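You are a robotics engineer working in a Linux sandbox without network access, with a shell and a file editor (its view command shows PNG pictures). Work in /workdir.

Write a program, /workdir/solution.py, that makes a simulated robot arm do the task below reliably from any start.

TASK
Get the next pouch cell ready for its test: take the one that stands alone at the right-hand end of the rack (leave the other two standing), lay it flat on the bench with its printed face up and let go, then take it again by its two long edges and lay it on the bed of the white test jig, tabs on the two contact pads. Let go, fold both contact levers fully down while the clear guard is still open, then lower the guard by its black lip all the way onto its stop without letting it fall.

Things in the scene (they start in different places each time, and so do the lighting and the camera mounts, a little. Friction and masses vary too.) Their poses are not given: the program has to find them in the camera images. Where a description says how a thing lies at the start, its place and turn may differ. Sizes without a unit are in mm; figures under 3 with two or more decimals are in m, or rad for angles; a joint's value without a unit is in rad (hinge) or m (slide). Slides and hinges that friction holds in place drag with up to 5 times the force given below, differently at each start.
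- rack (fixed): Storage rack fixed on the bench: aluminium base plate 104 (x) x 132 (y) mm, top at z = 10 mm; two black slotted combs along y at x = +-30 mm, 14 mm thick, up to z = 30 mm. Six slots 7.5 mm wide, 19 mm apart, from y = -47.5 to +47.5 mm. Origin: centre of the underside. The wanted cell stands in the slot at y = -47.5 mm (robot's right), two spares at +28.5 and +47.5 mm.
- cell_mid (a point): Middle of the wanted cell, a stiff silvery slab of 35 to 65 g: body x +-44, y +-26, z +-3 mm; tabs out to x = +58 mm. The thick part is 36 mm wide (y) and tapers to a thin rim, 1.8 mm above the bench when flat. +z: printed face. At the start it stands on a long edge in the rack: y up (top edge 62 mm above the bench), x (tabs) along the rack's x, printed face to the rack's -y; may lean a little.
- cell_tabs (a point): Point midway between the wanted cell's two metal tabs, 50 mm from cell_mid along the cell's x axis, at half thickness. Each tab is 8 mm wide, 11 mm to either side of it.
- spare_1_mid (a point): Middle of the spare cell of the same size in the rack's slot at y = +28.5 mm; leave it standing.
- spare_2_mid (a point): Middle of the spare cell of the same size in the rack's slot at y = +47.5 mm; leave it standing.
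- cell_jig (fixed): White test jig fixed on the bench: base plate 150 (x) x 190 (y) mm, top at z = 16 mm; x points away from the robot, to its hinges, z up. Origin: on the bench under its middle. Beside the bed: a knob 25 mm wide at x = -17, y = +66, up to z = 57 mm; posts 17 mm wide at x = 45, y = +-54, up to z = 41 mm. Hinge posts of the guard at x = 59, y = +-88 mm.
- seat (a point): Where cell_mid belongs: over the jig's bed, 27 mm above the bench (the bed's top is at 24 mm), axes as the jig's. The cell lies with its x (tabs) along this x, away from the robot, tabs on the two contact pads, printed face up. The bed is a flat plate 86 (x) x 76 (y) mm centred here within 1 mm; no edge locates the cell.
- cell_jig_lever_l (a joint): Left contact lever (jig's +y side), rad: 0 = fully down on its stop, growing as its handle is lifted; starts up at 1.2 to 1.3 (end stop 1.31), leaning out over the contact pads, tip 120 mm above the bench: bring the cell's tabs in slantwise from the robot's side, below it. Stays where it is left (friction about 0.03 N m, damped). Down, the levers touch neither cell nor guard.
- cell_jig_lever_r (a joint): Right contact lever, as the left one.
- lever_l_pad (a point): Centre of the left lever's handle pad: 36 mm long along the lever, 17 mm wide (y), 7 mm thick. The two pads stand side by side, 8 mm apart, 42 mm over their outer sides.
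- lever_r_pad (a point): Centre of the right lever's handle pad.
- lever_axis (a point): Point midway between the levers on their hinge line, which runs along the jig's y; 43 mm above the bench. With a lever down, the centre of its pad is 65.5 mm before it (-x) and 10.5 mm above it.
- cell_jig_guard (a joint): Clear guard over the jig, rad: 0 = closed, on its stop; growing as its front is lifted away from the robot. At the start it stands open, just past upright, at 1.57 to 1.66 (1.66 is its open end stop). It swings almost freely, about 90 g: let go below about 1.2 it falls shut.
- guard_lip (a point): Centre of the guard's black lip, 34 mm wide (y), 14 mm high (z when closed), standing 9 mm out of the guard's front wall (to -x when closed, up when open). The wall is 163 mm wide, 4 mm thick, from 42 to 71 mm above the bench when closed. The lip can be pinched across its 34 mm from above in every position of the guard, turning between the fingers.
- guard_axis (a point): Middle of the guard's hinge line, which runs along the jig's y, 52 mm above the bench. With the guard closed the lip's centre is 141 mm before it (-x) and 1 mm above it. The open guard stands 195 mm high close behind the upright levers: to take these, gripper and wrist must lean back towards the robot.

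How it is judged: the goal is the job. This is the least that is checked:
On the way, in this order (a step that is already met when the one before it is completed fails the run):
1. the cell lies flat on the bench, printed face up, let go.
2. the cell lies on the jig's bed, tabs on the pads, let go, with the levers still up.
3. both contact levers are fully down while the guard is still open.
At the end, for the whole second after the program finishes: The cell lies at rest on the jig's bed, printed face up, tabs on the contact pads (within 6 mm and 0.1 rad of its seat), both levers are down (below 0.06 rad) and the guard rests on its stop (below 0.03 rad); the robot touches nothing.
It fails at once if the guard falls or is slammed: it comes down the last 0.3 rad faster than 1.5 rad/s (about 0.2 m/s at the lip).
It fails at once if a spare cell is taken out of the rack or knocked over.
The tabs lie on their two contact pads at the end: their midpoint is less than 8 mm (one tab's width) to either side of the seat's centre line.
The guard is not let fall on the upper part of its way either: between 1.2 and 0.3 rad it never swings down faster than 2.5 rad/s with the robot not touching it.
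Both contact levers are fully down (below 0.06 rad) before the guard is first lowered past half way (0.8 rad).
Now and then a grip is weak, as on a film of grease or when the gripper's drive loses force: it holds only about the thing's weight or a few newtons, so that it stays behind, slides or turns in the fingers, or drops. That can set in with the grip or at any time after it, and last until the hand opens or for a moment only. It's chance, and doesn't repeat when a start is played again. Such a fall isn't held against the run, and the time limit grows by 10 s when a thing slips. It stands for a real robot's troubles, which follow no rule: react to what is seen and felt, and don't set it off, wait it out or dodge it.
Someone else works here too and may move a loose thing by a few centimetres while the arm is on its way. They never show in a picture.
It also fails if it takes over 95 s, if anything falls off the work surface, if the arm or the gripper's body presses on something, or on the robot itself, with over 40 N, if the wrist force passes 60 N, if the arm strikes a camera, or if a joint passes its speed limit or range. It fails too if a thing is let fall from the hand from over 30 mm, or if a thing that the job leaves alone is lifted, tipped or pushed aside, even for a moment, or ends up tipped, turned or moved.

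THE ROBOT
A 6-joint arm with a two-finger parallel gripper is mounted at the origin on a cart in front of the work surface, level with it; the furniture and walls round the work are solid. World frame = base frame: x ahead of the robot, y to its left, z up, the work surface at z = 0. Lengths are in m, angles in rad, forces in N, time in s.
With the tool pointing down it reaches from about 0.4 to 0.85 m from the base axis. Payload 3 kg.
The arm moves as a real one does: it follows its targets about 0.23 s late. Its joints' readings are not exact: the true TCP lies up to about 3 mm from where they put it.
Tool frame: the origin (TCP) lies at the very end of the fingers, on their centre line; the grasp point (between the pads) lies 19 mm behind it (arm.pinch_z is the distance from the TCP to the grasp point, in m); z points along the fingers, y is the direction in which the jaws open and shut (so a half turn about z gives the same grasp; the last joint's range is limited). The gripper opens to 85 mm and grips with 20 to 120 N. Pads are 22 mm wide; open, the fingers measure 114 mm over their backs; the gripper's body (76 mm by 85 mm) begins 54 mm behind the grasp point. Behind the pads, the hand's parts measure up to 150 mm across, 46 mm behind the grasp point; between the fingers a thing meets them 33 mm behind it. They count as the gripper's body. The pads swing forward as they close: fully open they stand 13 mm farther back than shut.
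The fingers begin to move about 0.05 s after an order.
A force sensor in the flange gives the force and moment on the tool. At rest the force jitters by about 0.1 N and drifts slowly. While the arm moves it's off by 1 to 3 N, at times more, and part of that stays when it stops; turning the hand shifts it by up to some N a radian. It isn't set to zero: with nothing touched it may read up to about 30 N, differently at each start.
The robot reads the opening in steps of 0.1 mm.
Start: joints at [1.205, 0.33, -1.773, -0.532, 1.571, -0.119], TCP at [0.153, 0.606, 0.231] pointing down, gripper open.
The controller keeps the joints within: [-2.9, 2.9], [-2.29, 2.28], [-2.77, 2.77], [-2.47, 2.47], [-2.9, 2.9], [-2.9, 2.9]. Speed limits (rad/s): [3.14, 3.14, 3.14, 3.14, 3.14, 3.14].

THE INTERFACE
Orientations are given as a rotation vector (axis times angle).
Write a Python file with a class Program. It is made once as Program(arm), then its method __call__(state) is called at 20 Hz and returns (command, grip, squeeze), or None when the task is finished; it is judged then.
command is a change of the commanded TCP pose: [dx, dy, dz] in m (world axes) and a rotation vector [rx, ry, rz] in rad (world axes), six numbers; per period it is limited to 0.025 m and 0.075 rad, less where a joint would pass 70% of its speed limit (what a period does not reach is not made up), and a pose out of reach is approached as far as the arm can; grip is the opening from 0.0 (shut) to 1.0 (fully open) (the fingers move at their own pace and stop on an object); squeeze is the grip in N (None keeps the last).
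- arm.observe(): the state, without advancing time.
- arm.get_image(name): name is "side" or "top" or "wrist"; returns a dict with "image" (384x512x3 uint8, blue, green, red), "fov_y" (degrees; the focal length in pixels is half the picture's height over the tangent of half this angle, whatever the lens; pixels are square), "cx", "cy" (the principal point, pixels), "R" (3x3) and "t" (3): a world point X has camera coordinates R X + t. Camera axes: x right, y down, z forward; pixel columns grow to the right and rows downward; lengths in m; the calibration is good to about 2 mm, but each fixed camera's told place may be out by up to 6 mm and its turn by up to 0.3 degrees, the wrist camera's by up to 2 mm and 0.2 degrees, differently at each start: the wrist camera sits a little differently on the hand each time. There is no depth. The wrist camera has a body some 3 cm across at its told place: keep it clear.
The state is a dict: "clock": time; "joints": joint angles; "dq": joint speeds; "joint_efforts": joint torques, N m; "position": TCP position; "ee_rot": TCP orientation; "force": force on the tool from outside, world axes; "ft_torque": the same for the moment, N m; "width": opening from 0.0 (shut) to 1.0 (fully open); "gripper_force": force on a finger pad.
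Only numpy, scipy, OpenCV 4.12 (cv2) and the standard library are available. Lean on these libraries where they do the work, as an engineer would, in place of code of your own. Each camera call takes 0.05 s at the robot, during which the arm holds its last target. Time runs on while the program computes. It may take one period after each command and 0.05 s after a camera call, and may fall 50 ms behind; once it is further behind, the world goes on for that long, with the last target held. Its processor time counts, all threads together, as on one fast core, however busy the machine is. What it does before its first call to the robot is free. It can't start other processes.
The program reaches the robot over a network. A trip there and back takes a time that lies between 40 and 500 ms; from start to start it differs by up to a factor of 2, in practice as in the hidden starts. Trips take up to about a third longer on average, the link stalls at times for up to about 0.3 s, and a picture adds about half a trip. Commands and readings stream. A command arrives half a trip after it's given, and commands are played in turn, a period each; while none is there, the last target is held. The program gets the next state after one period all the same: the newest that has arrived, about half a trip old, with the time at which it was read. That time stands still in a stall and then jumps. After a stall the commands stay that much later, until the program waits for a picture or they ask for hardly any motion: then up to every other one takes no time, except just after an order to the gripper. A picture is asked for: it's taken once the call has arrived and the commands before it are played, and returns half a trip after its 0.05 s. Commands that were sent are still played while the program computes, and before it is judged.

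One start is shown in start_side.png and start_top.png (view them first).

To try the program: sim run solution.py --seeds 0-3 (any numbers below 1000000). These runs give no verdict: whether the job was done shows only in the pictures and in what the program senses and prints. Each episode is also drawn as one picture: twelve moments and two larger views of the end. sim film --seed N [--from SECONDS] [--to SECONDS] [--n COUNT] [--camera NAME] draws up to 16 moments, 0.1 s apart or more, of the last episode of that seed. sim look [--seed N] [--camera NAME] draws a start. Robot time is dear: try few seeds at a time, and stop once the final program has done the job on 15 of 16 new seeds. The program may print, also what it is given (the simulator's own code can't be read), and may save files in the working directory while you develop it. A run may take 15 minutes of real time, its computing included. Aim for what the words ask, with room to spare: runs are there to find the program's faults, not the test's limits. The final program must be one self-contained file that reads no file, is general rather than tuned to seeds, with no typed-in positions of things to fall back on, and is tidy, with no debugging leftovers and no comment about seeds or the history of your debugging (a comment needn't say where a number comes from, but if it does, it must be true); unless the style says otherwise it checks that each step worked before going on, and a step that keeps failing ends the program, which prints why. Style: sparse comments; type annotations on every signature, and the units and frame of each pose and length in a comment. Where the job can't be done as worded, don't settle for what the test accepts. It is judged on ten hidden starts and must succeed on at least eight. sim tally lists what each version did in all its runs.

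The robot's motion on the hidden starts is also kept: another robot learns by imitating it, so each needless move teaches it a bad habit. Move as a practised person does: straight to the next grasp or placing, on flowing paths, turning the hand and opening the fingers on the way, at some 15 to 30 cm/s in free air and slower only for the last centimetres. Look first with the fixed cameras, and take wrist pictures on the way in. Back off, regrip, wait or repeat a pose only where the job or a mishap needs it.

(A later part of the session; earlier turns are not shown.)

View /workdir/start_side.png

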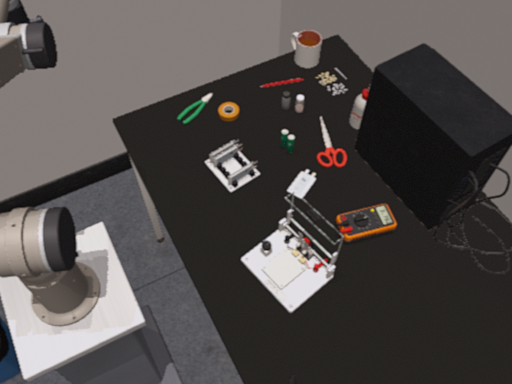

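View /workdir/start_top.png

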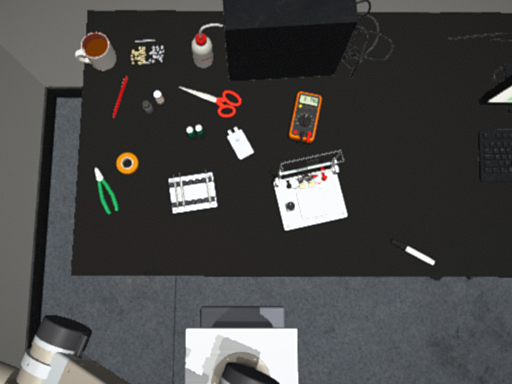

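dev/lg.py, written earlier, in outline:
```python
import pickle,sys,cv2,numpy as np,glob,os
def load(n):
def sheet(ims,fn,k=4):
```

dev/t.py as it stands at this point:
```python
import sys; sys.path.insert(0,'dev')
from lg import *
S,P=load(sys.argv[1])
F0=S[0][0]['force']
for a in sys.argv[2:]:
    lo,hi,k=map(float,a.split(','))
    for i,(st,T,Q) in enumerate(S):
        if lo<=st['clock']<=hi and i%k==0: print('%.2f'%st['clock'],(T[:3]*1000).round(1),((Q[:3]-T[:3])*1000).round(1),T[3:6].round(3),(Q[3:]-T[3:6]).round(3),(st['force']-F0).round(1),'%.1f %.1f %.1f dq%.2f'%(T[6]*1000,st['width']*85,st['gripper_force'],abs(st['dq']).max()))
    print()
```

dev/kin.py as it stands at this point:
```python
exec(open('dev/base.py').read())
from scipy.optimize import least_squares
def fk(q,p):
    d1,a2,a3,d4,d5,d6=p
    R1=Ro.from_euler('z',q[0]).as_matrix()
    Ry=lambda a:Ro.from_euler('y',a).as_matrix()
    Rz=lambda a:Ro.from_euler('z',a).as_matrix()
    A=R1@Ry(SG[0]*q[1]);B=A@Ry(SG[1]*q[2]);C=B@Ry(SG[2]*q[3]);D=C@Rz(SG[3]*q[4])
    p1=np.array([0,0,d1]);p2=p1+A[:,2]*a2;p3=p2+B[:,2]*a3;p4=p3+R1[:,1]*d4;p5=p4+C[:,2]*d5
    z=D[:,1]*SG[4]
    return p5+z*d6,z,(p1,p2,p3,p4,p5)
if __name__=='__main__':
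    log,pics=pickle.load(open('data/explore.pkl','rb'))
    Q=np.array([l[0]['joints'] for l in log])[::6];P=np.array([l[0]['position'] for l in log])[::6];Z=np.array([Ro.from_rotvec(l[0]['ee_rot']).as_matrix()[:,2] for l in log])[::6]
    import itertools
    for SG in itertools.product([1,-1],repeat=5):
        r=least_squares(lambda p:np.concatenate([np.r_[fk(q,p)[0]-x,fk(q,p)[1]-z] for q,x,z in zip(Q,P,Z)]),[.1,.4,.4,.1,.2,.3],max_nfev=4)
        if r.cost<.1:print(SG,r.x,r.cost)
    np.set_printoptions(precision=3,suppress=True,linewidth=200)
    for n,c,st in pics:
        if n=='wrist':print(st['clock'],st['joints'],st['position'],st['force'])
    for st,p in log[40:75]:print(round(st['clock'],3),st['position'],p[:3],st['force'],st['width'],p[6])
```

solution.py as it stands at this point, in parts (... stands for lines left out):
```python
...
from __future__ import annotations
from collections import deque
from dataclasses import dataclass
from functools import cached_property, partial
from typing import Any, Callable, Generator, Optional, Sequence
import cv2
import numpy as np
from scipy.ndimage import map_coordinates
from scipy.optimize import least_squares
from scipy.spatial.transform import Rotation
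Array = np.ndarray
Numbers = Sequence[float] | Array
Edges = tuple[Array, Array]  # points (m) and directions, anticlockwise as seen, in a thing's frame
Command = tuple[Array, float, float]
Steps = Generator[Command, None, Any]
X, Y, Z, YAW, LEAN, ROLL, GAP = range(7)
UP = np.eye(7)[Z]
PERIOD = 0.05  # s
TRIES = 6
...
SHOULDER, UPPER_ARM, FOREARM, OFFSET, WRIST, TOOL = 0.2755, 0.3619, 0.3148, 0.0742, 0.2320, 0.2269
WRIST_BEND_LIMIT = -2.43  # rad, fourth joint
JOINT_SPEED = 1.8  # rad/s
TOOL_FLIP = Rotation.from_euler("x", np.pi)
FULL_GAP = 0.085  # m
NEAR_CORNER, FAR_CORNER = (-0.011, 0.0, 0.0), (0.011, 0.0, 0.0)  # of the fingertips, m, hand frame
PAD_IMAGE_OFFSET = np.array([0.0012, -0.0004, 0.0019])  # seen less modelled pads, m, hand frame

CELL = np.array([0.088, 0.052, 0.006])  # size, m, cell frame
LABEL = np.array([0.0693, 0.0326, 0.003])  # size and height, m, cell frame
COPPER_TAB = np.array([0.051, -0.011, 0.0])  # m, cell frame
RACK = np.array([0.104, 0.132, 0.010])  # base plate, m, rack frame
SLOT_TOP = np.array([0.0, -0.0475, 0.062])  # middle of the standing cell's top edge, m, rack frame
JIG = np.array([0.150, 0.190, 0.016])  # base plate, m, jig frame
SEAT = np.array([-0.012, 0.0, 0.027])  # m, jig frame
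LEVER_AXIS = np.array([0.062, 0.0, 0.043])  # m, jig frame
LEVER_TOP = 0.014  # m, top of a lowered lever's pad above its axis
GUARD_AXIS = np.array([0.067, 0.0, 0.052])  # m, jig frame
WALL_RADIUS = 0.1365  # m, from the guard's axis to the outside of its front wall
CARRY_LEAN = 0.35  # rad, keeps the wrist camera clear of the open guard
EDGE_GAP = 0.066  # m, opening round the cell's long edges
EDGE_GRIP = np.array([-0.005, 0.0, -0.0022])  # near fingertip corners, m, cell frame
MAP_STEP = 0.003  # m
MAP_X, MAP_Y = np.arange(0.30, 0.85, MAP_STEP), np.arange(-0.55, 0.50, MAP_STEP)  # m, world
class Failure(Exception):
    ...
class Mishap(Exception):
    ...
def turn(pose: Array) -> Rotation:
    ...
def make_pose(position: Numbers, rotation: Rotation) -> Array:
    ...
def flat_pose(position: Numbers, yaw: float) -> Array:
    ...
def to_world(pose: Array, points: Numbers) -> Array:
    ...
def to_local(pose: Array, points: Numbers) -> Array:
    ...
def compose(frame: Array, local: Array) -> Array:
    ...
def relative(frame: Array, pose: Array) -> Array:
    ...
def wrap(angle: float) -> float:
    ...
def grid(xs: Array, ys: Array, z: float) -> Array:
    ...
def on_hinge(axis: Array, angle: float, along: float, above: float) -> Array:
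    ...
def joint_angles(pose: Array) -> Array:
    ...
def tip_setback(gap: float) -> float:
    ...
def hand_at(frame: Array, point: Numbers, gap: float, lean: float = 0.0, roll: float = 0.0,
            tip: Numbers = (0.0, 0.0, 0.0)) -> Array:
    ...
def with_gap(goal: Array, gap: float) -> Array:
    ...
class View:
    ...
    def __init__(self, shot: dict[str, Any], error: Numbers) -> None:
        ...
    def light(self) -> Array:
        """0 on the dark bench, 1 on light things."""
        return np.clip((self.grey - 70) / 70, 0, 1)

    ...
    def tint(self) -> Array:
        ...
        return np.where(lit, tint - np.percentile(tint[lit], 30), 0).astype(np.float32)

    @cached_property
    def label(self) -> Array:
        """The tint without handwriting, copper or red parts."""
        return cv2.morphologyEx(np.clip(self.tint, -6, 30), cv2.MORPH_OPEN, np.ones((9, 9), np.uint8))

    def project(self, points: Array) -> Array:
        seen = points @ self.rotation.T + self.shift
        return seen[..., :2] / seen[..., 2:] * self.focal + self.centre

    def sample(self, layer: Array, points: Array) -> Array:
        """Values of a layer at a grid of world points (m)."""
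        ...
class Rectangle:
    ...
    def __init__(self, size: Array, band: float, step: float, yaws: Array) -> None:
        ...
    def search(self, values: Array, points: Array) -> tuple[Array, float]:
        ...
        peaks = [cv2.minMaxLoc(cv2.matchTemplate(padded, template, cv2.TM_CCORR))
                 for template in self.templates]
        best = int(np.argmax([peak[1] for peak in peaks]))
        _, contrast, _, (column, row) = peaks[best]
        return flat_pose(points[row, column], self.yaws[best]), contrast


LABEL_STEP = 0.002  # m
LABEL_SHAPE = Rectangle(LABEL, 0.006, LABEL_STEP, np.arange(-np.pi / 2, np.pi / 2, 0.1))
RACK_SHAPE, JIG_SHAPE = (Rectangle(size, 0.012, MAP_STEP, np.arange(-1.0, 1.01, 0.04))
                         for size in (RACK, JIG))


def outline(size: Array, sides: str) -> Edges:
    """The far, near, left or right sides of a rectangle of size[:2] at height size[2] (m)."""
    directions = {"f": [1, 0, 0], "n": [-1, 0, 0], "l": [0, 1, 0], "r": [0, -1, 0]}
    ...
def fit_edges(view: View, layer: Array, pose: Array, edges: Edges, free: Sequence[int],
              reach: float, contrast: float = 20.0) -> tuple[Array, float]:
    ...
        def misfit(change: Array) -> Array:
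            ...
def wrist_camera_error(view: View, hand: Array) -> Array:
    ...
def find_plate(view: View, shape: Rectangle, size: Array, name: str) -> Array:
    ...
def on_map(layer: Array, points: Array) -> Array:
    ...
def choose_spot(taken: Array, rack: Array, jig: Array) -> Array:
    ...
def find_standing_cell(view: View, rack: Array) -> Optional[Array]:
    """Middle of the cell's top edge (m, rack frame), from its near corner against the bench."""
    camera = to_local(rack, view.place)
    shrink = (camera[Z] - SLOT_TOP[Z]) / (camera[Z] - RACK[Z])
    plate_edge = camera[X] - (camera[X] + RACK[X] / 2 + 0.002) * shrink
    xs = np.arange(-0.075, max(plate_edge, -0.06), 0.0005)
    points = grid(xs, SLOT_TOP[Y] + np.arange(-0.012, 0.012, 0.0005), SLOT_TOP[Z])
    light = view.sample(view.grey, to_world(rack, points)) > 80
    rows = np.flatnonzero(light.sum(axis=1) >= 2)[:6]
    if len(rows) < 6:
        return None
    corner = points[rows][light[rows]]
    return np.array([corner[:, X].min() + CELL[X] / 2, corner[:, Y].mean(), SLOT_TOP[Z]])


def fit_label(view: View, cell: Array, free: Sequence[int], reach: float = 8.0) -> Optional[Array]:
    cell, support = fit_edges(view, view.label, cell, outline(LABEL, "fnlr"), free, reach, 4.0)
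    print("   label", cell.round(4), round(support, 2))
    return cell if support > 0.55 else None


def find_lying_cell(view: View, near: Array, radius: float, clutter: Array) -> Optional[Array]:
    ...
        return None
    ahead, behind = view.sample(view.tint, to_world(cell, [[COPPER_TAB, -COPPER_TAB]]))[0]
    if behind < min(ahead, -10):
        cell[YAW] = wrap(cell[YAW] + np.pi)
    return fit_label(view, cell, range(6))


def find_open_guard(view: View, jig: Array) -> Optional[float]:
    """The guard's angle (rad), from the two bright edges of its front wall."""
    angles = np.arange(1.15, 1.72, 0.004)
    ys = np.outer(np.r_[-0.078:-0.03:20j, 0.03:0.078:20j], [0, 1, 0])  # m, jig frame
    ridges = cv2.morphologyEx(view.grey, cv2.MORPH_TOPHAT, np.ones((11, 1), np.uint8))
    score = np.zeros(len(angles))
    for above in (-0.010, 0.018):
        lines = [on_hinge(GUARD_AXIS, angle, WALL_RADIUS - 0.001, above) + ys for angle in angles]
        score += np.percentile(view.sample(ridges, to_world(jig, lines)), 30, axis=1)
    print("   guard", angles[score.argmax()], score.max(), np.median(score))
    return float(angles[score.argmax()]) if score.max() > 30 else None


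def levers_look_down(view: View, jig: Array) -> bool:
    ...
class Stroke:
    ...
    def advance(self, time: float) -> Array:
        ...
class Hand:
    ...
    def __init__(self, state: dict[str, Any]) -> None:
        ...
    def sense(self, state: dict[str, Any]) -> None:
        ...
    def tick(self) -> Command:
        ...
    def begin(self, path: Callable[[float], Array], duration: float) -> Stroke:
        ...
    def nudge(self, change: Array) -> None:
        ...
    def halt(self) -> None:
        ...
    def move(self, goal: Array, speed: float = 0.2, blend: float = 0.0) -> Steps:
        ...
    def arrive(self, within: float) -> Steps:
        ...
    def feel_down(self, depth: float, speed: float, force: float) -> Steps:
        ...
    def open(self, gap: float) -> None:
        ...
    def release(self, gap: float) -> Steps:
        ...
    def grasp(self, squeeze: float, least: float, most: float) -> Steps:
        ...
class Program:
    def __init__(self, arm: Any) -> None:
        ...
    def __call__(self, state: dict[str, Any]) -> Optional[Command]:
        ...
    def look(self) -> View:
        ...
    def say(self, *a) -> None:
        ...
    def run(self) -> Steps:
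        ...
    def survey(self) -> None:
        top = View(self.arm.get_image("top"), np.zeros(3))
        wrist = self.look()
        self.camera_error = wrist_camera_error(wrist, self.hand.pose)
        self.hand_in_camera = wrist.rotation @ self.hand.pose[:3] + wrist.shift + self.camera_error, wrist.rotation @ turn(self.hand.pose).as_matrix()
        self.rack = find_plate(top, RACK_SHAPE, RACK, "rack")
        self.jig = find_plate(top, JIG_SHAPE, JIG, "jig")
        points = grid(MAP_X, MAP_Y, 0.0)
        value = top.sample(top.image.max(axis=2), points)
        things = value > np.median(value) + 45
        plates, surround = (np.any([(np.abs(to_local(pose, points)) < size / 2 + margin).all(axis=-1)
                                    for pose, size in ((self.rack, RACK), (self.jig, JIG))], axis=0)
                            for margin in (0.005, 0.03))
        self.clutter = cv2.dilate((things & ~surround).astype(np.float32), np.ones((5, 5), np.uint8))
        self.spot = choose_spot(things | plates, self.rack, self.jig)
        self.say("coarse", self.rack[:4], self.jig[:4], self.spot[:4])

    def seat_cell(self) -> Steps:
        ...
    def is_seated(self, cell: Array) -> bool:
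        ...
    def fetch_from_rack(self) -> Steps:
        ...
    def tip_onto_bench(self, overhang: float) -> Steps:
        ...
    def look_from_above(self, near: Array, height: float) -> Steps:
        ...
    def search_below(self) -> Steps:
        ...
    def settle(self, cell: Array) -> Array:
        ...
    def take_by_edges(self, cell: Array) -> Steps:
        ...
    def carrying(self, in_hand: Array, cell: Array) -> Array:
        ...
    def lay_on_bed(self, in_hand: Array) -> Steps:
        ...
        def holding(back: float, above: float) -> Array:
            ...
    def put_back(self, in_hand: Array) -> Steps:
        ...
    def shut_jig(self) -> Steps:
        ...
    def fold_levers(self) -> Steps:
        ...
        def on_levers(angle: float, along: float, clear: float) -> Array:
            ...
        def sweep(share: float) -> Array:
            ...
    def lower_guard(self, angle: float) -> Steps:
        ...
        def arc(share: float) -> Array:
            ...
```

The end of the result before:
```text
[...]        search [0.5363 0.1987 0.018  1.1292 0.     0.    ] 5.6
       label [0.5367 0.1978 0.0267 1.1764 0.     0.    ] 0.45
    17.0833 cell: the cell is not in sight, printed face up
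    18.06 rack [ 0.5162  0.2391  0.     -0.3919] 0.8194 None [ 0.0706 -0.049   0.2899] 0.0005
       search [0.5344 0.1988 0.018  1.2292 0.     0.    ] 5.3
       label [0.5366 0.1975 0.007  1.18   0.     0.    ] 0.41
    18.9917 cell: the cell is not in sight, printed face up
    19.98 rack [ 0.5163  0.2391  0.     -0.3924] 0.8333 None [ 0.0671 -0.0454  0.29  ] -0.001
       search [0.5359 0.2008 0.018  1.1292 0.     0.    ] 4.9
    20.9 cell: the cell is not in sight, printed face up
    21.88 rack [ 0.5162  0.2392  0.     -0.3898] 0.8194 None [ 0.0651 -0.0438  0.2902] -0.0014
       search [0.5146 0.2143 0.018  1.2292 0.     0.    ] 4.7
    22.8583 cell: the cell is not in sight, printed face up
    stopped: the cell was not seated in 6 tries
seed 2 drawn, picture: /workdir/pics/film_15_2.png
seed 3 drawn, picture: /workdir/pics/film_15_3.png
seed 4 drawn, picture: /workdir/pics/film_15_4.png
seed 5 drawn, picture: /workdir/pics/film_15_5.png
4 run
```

```bash
cd /workdir; cat > dev/off4.py <<'E'
import sys,time; sys.path.insert(0,'dev')
from lg import *
from solution import *
o=[]
for n,idx in (('171806172',(4,7)),('171807356',(3,5)),('171806785',(3,4)),('171806924',(3,4))):
    S,P=load(n)
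    for i in idx:
        v=View(P[i][1],np.zeros(3));o+=[v.image,cv2.cvtColor(np.clip(v.label*6+60,0,255).astype('u1'),8)]
sheet(o,'pics/a.png',4)
E
python3 dev/off4.py; python3 dev/t.py 171806172 11.2,12.5,1 16,17.6,1
```

View /workdir/pics/a.png

```text
11.23 [504.8 -50.2  -5.2] [0.1 0.2 3. ] [-0.2   0.35 -0.  ] [-0.     0.001  0.   ] [-2.1 -0.9  0.5] 66.0 66.0 0.0 dq0.02
11.29 [504.8 -50.2  -5.5] [0.1 0.2 2.9] [-0.2   0.35 -0.  ] [-0.     0.001  0.   ] [-1.7 -0.7  1. ] 66.0 66.0 0.0 dq0.03
11.34 [504.8 -50.2  -5.9] [0.1 0.2 2.9] [-0.2   0.35 -0.  ] [-0.     0.001  0.   ] [-1.8 -1.2  0.4] 66.0 66.0 0.0 dq0.03
11.38 [504.8 -50.2  -6.2] [0.1 0.2 3. ] [-0.2   0.35 -0.  ] [-0.     0.001  0.   ] [-2.  -1.5  0.4] 66.0 66.0 0.0 dq0.03
11.43 [504.8 -50.2  -6.6] [0.1 0.2 3. ] [-0.2   0.35 -0.  ] [-0.     0.001  0.   ] [-2.1 -0.8  0.7] 66.0 66.0 0.0 dq0.03
11.49 [504.8 -50.2  -6.9] [0.1 0.2 2.9] [-0.2   0.35 -0.  ] [-0.     0.001  0.   ] [-2.1 -1.5  0.2] 66.0 66.0 0.0 dq0.02
11.53 [504.8 -50.2  -7.3] [0.1 0.2 3. ] [-0.2   0.35 -0.  ] [-0.     0.001  0.   ] [-1.8 -1.3  0. ] 66.0 66.0 0.0 dq0.02
11.59 [504.8 -50.2  -7.6] [0.1 0.2 2.9] [-0.2   0.35 -0.  ] [-0.     0.001  0.   ] [-1.8 -0.8 -0.2] 66.0 66.0 0.0 dq0.02
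11.64 [504.8 -50.2  -7.6] [0.1 0.2 2.6] [-0.2   0.35 -0.  ] [-0.     0.001  0.   ] [-1.9 -0.5  0.1] 66.0 66.0 0.1 dq0.03
11.68 [504.7 -50.1  -5.2] [ 0.2  0.1 -0.1] [-0.2   0.35 -0.  ] [-0.     0.002  0.   ] [-2.8 -1.2  3. ] 66.0 66.0 1.6 dq0.03
11.73 [504.5 -50.1  -5. ] [ 0.5  0.1 -0.4] [-0.2   0.35 -0.  ] [-0.     0.002  0.   ] [-5.7 -0.4  7.8] 66.0 66.0 3.8 dq0.02
11.79 [504.3 -50.   -4.7] [ 0.8  0.  -0.8] [-0.2   0.35 -0.  ] [0.    0.003 0.   ] [-9.3  0.8 13.9] 66.0 66.0 6.6 dq0.02
11.83 [504.  -50.   -4.4] [ 1.1 -0.1 -1.1] [-0.2   0.35 -0.  ] [0.    0.003 0.   ] [-11.3   0.9  16.4] 66.0 66.0 7.9 dq0.01
11.88 [503.8 -49.9  -4.2] [ 1.3 -0.1 -1.3] [-0.2   0.35 -0.  ] [0.    0.003 0.   ] [-11.4   1.   15.3] 66.0 66.0 7.4 dq0.00
11.93 [503.7 -49.9  -4.1] [ 1.4 -0.1 -1.4] [-0.2   0.35 -0.  ] [0.    0.003 0.   ] [-11.3   1.3  15.4] 66.0 66.0 7.4 dq0.00
11.99 [503.7 -49.9  -4.1] [ 1.4 -0.1 -1.4] [-0.2   0.35 -0.  ] [-0.     0.003  0.   ] [-11.6   1.1  15.5] -0.0 66.0 7.4 dq0.00
12.04 [503.7 -49.9  -4.1] [ 1.4 -0.1 -1.4] [-0.2   0.35 -0.  ] [-0.     0.003  0.   ] [-11.6   0.8  15.3] -0.0 66.0 7.4 dq0.00
12.09 [503.7 -49.9  -4.1] [ 1.4 -0.1 -1.4] [-0.2   0.35 -0.  ] [-0.     0.003  0.   ] [-11.3   1.1  15.5] -0.0 66.0 7.4 dq0.00
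12.13 [503.7 -49.9  -4.1] [ 1.5 -0.2 -1.2] [-0.2   0.35 -0.  ] [-0.     0.004  0.001] [-18.8  -3.1  36.7] -0.0 64.0 18.7 dq0.05
12.19 [503.7 -49.9  -4.1] [ 1.9 -0.3 -0.2] [-0.2   0.35 -0.  ] [0.    0.007 0.001] [-15.5  -0.9  39.4] -0.0 59.9 19.6 dq0.03
12.24 [503.7 -49.9  -4.1] [ 1.9 -0.3 -0.2] [-0.2   0.35 -0.  ] [0.    0.007 0.001] [-17.1  -4.9  37.9] 74.7 59.7 19.0 dq0.00
12.28 [503.7 -49.9  -4.1] [ 1.9 -0.3 -0.2] [-0.2   0.35 -0.  ] [0.    0.007 0.001] [-17.2  -5.   37.9] 74.7 59.7 19.0 dq0.00
12.33 [503.7 -49.9  -4.1] [ 1.9 -0.3 -0.2] [-0.2   0.35 -0.  ] [0.    0.007 0.001] [-17.1  -4.9  37.7] 74.7 59.7 19.0 dq0.00
12.38 [503.7 -49.9  -1.7] [ 1.9 -0.2 -2.8] [-0.2   0.35 -0.  ] [0.    0.007 0.   ] [-0.8  0.2 11.2] 74.7 62.1 5.7 dq0.04
12.43 [503.7 -49.9   4.5] [ 1.9  0.1 -9. ] [-0.2   0.35 -0.  ] [ 0.     0.007 -0.   ] [-2.1 -1.6 -0.4] 74.7 68.9 0.0 dq0.00
12.48 [503.7 -49.9  12.9] [  1.9   0.1 -17.4] [-0.2   0.35 -0.  ] [ 0.     0.007 -0.   ] [-1.8 -1.5 -0.2] 74.7 74.3 0.0 dq0.00

16.03 [504.8 -50.1  -4.7] [0.1 0.4 3.5] [-0.201  0.35  -0.   ] [0.    0.003 0.002] [-2.3 -0.8  1.1] 66.0 66.0 0.0 dq0.02
16.09 [504.8 -50.1  -5.1] [0.5 0.3 3.9] [-0.201  0.35  -0.   ] [0.    0.004 0.001] [-2.2 -0.3  0.8] 66.0 66.0 0.0 dq0.01
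16.14 [504.8 -50.1  -5.4] [0.8 0.1 4.4] [-0.201  0.35  -0.   ] [0.    0.004 0.001] [-2.2 -0.5  0.4] 66.0 66.0 0.0 dq0.02
16.19 [504.8 -50.1  -5.8] [0.9 0.1 4.5] [-0.201  0.35  -0.   ] [-0.     0.005  0.001] [-1.2 -0.3  0.7] 66.0 66.0 0.0 dq0.03
16.24 [504.8 -50.1  -6.1] [0.7 0.1 4.2] [-0.201  0.35  -0.   ] [-0.     0.004  0.001] [-1.2 -1.3 -0.1] 66.0 66.0 0.0 dq0.03
16.28 [504.8 -50.1  -6.5] [0.6 0.1 3.9] [-0.201  0.35  -0.   ] [-0.     0.003  0.   ] [-1.2 -1.2 -0.3] 66.0 66.0 0.0 dq0.03
16.34 [504.8 -50.1  -6.8] [0.4 0.2 3.4] [-0.201  0.35  -0.   ] [-0.     0.002  0.   ] [-1.9 -1.1  0.2] 66.0 66.0 0.0 dq0.03
16.39 [504.8 -50.1  -7.2] [0.2 0.2 3. ] [-0.201  0.35  -0.   ] [-0.     0.001  0.   ] [-1.8 -1.3 -0.2] 66.0 66.0 0.0 dq0.03
16.44 [504.8 -50.1  -7.5] [0.  0.2 2.7] [-0.201  0.35  -0.   ] [-0. -0.  0.] [-1.3 -0.3 -0.3] 66.0 66.0 0.0 dq0.03
16.48 [504.7 -50.1  -5.1] [ 0.   0.2 -0.3] [-0.201  0.35  -0.   ] [-0.    -0.001  0.   ] [-0.9 -1.1  6.4] 66.0 66.0 3.0 dq0.03
16.54 [504.5 -50.1  -4.4] [ 0.4  0.2 -1.3] [-0.201  0.35  -0.   ] [ 0.    -0.001  0.   ] [-7.5  0.1 22.7] 66.0 66.0 11.2 dq0.02
16.59 [504.3 -50.   -3.5] [ 0.7  0.1 -2.2] [-0.201  0.35  -0.   ] [ 0. -0.  0.] [-12.8   1.8  26.7] 66.0 66.0 13.1 dq0.03
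16.64 [504.  -50.   -2.6] [ 1.   0.  -3.2] [-0.201  0.35  -0.   ] [0. 0. 0.] [-15.2   2.2  30.3] 66.0 66.0 15.0 dq0.01
16.68 [503.8 -49.9  -1.9] [ 1.2 -0.  -3.9] [-0.201  0.35  -0.   ] [0. 0. 0.] [-15.4   2.1  29.3] 66.0 66.0 14.5 dq0.00
16.74 [503.7 -49.9  -1.6] [ 1.3 -0.  -4.1] [-0.201  0.35  -0.   ] [0. 0. 0.] [-15.    2.1  29.3] 66.0 66.0 14.5 dq0.00
16.79 [503.7 -49.9  -1.6] [ 1.3 -0.  -4.1] [-0.201  0.35  -0.   ] [0. 0. 0.] [-15.1   2.1  29.1] 66.0 66.0 14.5 dq0.00
16.79 [503.7 -49.9  -1.6] [ 1.3 -0.  -4.1] [-0.201  0.35  -0.   ] [0. 0. 0.] [-15.1   2.1  29.1] 66.0 66.0 14.5 dq0.00
16.79 [503.7 -49.9  -1.6] [ 1.3 -0.  -4.1] [-0.201  0.35  -0.   ] [0. 0. 0.] [-15.1   2.1  29.1] 66.0 66.0 14.5 dq0.00
16.94 [503.7 -49.9  -1.6] [ 1.6 -0.1 -3.7] [-0.201  0.35  -0.   ] [0.    0.001 0.   ] [-7.4  0.4  6.1] 66.0 66.0 2.8 dq0.02
16.99 [503.7 -49.9  -1.6] [ 1.8 -0.2 -3.2] [-0.201  0.35  -0.   ] [0.    0.002 0.   ] [-1.5 -1.1 -0.5] 66.0 66.0 0.0 dq0.02
17.04 [503.7 -49.9  -1.6] [ 1.5 -0.1 -2.8] [-0.201  0.35  -0.   ] [0.    0.002 0.   ] [-1.9 -1.2 -0.8] 66.0 66.0 0.0 dq0.05
17.09 [503.7 -49.9  -1.6] [ 1.1 -0.  -2.2] [-0.201  0.35  -0.   ] [0.    0.002 0.   ] [-1.8 -0.7 -0.3] 0.0 66.0 0.0 dq0.04
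17.14 [503.7 -49.9  -1.6] [ 0.9  0.1 -1.6] [-0.201  0.35  -0.   ] [0.    0.002 0.   ] [-2.  -0.6 -0.7] 0.0 66.0 0.0 dq0.04
17.19 [503.7 -49.9  -1.6] [ 0.7  0.1 -1. ] [-0.201  0.35  -0.   ] [0.    0.002 0.   ] [-2.  -0.9 -0.7] 0.0 66.0 0.0 dq0.03
17.19 [503.7 -49.9  -1.6] [ 0.7  0.1 -1. ] [-0.201  0.35  -0.   ] [0.    0.002 0.   ] [-2.  -0.9 -0.7] 0.0 66.0 0.0 dq0.03
17.29 [503.7 -49.9  -1.6] [ 0.6  0.2 -0.1] [-0.201  0.35  -0.   ] [0.    0.002 0.   ] [-1.6 -0.8 -0.9] 0.0 57.9 0.0 dq0.02
17.34 [503.7 -49.9  -1.6] [0.5 0.2 0.2] [-0.201  0.35  -0.   ] [0.    0.002 0.   ] [-3.2 -1.5  2.1] 0.0 50.5 5.3 dq0.02
17.38 [503.7 -49.9  -1.6] [0.6 0.1 0.6] [-0.201  0.35  -0.   ] [0.    0.003 0.   ] [-3.9 -0.7  6.5] 0.0 47.8 24.7 dq0.02
17.43 [503.7 -49.9  -0.5] [ 0.6  0.1 -0.4] [-0.201  0.35  -0.   ] [0.    0.003 0.   ] [-3.4 -1.3  4.2] 0.0 47.5 24.9 dq0.00
17.49 [503.7 -49.9   2.8] [ 0.6  0.1 -3.7] [-0.201  0.35  -0.   ] [0.    0.003 0.   ] [-2.9 -1.3  3.4] 0.0 47.4 25.0 dq0.00
17.54 [503.7 -49.9   7.7] [ 0.6  0.1 -8.6] [-0.201  0.35  -0.   ] [0.    0.003 0.   ] [-1.9 -1.4  2.8] 0.0 47.4 25.1 dq0.01
17.58 [503.7 -49.9  13.9] [  0.6   0.1 -14.7] [-0.201  0.35  -0.   ] [0.    0.003 0.   ] [-1.3 -1.9  2.3] 0.0 47.3 25.3 dq0.00
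```

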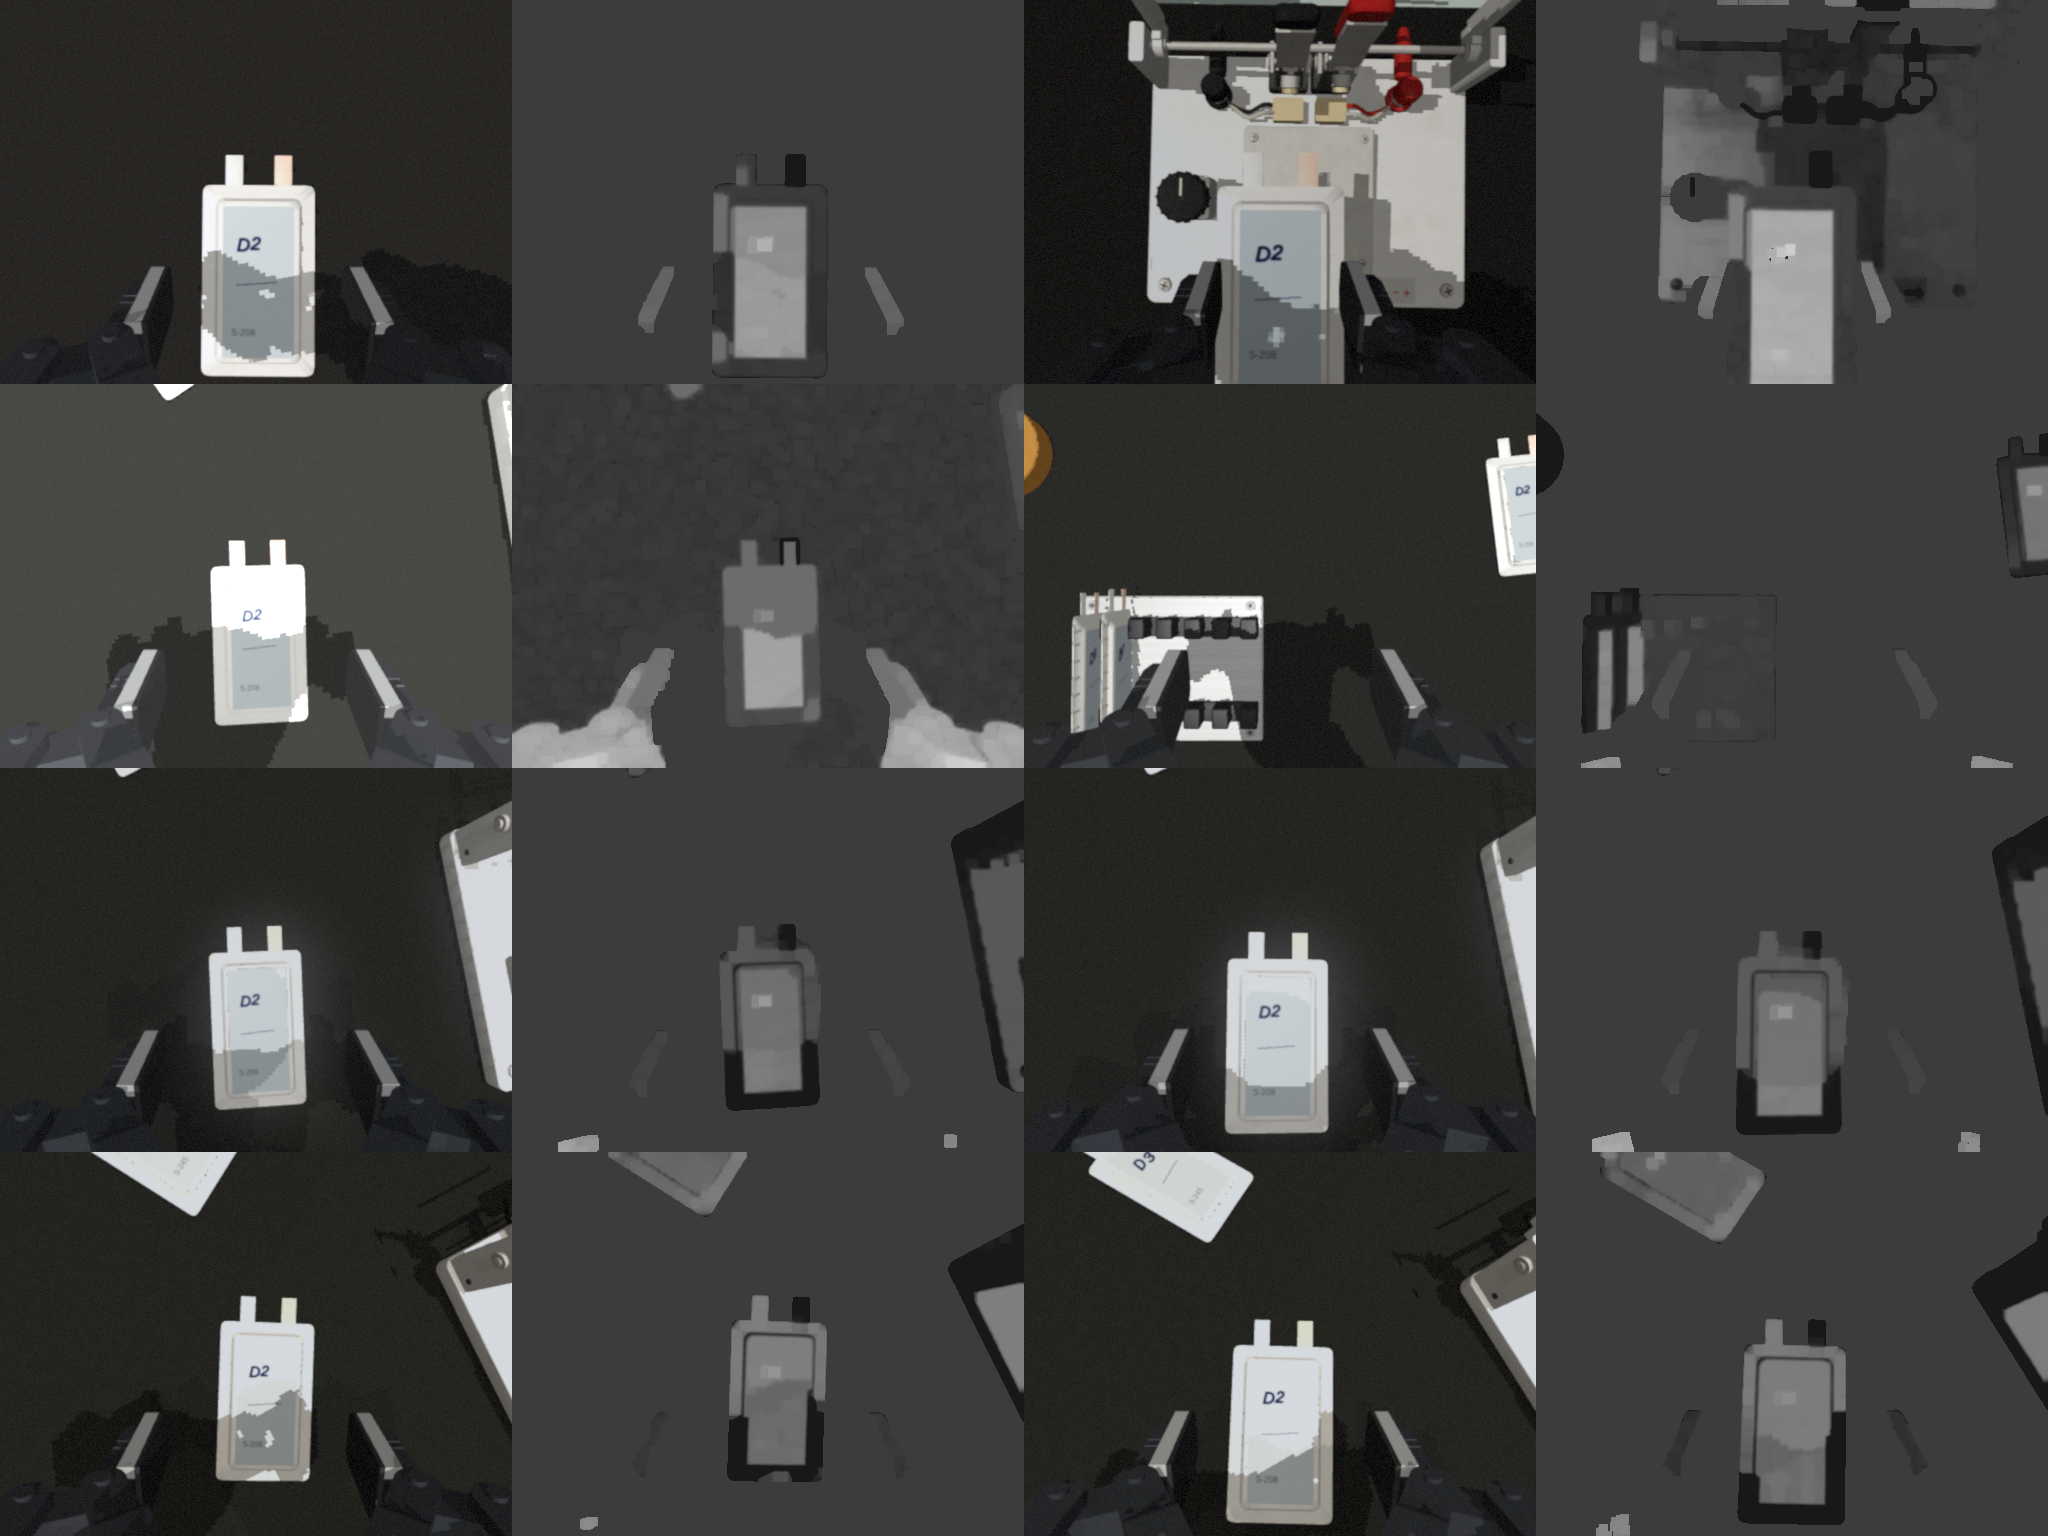

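```bash
cd /workdir; python3 - <<'E'
s=open('solution.py').read()
def cut(a,b,new):
    global s
    i=s.index(a);j=s.index(b,i);s=s[:i]+new+s[j:]
def rep(a,b):
    global s
    assert a in s,a
    s=s.replace(a,b)
cut("LABEL = np","RACK = np",'''PRINT = np.array([0.064, 0.028, 0.003])  # size and height of the printed area, m, cell frame
TABS = grid(np.linspace(0.048, 0.055, 4), np.array([-0.011, 0.011]), 0.0)  # m, cell frame
'''.replace("TABS = grid(np.linspace(0.048, 0.055, 4), np.array([-0.011, 0.011]), 0.0)","TABS = np.array([[0.051, 0.011, 0.0], [0.051, -0.011, 0.0]])"))
cut("        return np.clip((self.grey - 70)","    def project",'''        return np.clip((self.grey - np.percentile(self.grey[::4, ::4], 30) - 20) / 50, 0, 1)

    @cached_property
    def ink(self) -> Array:
        """How much darker than the light ground around it a thin mark is, 0 to 1."""
        red = cv2.GaussianBlur(self.image[..., 2].astype(np.float32), (0, 0), 0.8)
        ground = cv2.morphologyEx(red, cv2.MORPH_CLOSE, np.ones((11, 11), np.uint8))
        return (ground - red) / (ground + 30)

''')
cut("LABEL_STEP =","RACK_SHAPE",'''CELL_STEP, INK_STEP = 0.002, 0.0007  # m
CELL_SHAPE = Rectangle(CELL, 0.008, CELL_STEP, np.arange(-np.pi / 2, np.pi / 2, 0.1))
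''')
rep('''view.sample(view.grey, to_world(rack, points)) > 80''','view.sample(view.light, to_world(rack, points)) > 0.4')
cut("def fit_label","def find_open_guard",'''def find_on_bench(view: View, near: Array, radius: float, clutter: Array) -> Optional[Array]:
    """Pose of the cell, by its outline, if it lies within `radius` of `near` (m, world)."""
    offsets = np.arange(-radius - 0.06, radius + 0.06, CELL_STEP)
    points = grid(near[X] + offsets, near[Y] + offsets, near[Z])
    values = view.sample(view.light, points) * (on_map(clutter, points) == 0)
    cell, contrast = CELL_SHAPE.search(values, points)
    rim = outline(CELL * [1, 1, 0.2], "fnlr")
    cell, support = fit_edges(view, view.grey, cell, rim, (X, Y, YAW), 10)
    print("   bench", cell[:4].round(4), round(contrast, 2), round(support, 2), fit_edges(view, view.grey, cell, rim, (X, Y, Z, YAW), 4)[0][Z].round(4))
    if contrast < 0.6 or support < 0.6:
        return None
    ahead, behind = view.sample(view.light, to_world(cell, [TABS, -TABS])).sum(axis=1)
    return cell if ahead >= behind else flat_pose(cell[:3], wrap(cell[YAW] + np.pi))


def print_area(margin: float) -> Array:
    """Grid over the printed area and a `margin` round it (m, cell frame)."""
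    x, y = np.round((PRINT[:2] / 2 + margin) / INK_STEP)
    return grid(np.arange(-x, x + 1) * INK_STEP, np.arange(-y, y + 1) * INK_STEP, PRINT[Z])


def find_by_print(view: View, pattern: Array, guess: Array, margin: float,
                  twist: float) -> Optional[Array]:
    """Pose of the cell in the plane of `guess`, within `margin` (m) and `twist` (rad) of it."""
    points = print_area(margin)
    best, found = 0.0, None
    for yaw in np.arange(-twist, twist + 0.001, 0.02 if twist < 1 else 0.07):
        turned = compose(guess, flat_pose(np.zeros(3), yaw))
        match = cv2.matchTemplate(view.sample(view.ink, to_world(turned, points)), pattern,
                                  cv2.TM_CCOEFF_NORMED)
        _, score, _, (column, row) = cv2.minMaxLoc(match)
        if score > best:
            shift = (np.array([row, column]) - (np.array(match.shape) - 1) / 2) * INK_STEP
            best, found = score, compose(turned, flat_pose([*shift, 0.0], 0.0))
    print("   ink", round(best, 2), relative(guess, found).round(4))
    return found if best > 0.5 else None


''')
open('solution.py','w').write(s)
E
cat > dev/off5.py <<'E'
import sys,time; sys.path.insert(0,'dev')
from lg import *
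from solution import *
cl=np.zeros((len(MAP_X),len(MAP_Y)),'f4');o=[];pats=[]
for n,idx,near in (('165880197',(4,5),(.55,0)),('171806172',(3,4),(.5,-.05)),('171807356',(3,),(.51,-.03)),('171806785',(3,4),(.51,-.06)),('171806924',(3,4),(.54,.02))):
    S,P=load(n)
    for i in idx:
        v=View(P[i][1],np.zeros(3));t=time.time();c=find_on_bench(v,np.r_[near,.002],.05,cl);t=time.time()-t
        pat=v.sample(v.ink,to_world(c,print_area(0)));print(t,pat.max());o.append(cv2.resize((pat*400).clip(0,255).astype('u1'),None,fx=4,fy=4))
    pats.append(pat)
S,P=load('165880197');jig=flat_pose([.5333,-.2075,-.0016],.0466);v=View(P[9][1],np.zeros(3))
for pat in pats:
    t=time.time();find_by_print(v,pat,compose(jig,flat_pose(SEAT,0)),.012,.2);print(time.time()-t)
t=time.time();find_by_print(v,pat,compose(jig,flat_pose(SEAT,0)),.08,np.pi);print(time.time()-t)
S,P=load('171806172');jig=flat_pose([.4669,-.3122,-.0016],.0466);v=View(P[7][1],np.zeros(3))
find_by_print(v,pats[1],flat_pose([.4147,-.2965,.091],.02),.012,.2)
print('empty');log,pics=pickle.load(open('data/explore.pkl','rb'));w=[c for n,c,s in pics if n=='wrist'];jig=flat_pose([.5333,-.2075,-.0016],.0466)
for i in (4,5):find_by_print(View(w[i],np.zeros(3)),pat,compose(jig,flat_pose(SEAT,0)),.08,np.pi)
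sheet(o,'pics/a.png',9)
E
python3 dev/off5.py
```

View /workdir/pics/a.png

```text
   bench [ 0.5563 -0.0068  0.002  -0.4408] 0.74 0.94 0.0019
0.04017162322998047 0.3906877
   bench [ 0.5565 -0.0071  0.002  -0.4414] 0.78 0.94 0.0013
0.04317808151245117 0.46504065
   bench [ 0.497  -0.0496  0.002  -0.2045] 0.84 0.94 0.0015
0.04923367500305176 0.48816478
   bench [ 0.4974 -0.05    0.002  -0.2048] 0.85 0.84 0.0004
0.04767489433288574 0.5706816
   bench [ 0.5083 -0.0293  0.002  -0.0985] 0.84 0.92 0.0034
0.17729687690734863 0.3779501
   bench [ 0.5081 -0.0669  0.002   0.0149] 0.83 0.94 0.0002
0.05077934265136719 0.44881713
   bench [ 0.5084 -0.0669  0.002   0.0148] 0.84 0.77 -0.0004
0.0407719612121582 0.44595575
   bench [ 0.5409  0.0197  0.002  -0.552 ] 0.87 0.94 0.0016
0.03600955009460449 0.4707601
   bench [ 0.5408  0.0197  0.002  -0.5531] 0.87 0.94 0.0013
0.03556084632873535 0.53385234
   ink 0.94 [-0.0028  0.0008  0.     -0.04   -0.     -0.    ]
0.09953045845031738
   ink 0.98 [-0.0021 -0.      0.     -0.     -0.     -0.    ]
0.10002017021179199
   ink 0.91 [-0.0021 -0.      0.      0.02   -0.     -0.    ]
0.11442017555236816
   ink 0.98 [-0.0021 -0.      0.      0.02   -0.     -0.    ]
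0.0965268611907959
   ink 0.96 [-0.0028  0.      0.     -0.     -0.     -0.    ]
0.09438896179199219
   ink 1.0 [-0.0814  0.0324  0.     -2.5816 -0.     -0.    ]
1.111680269241333
   ink 0.96 [ 0.0007 -0.0021  0.      0.02   -0.     -0.    ]
empty
   ink 0.64 [-0.0479 -0.0577  0.      2.5984 -0.     -0.    ]
   ink 0.61 [-0.0243  0.047   0.      0.3584 -0.     -0.    ]
```

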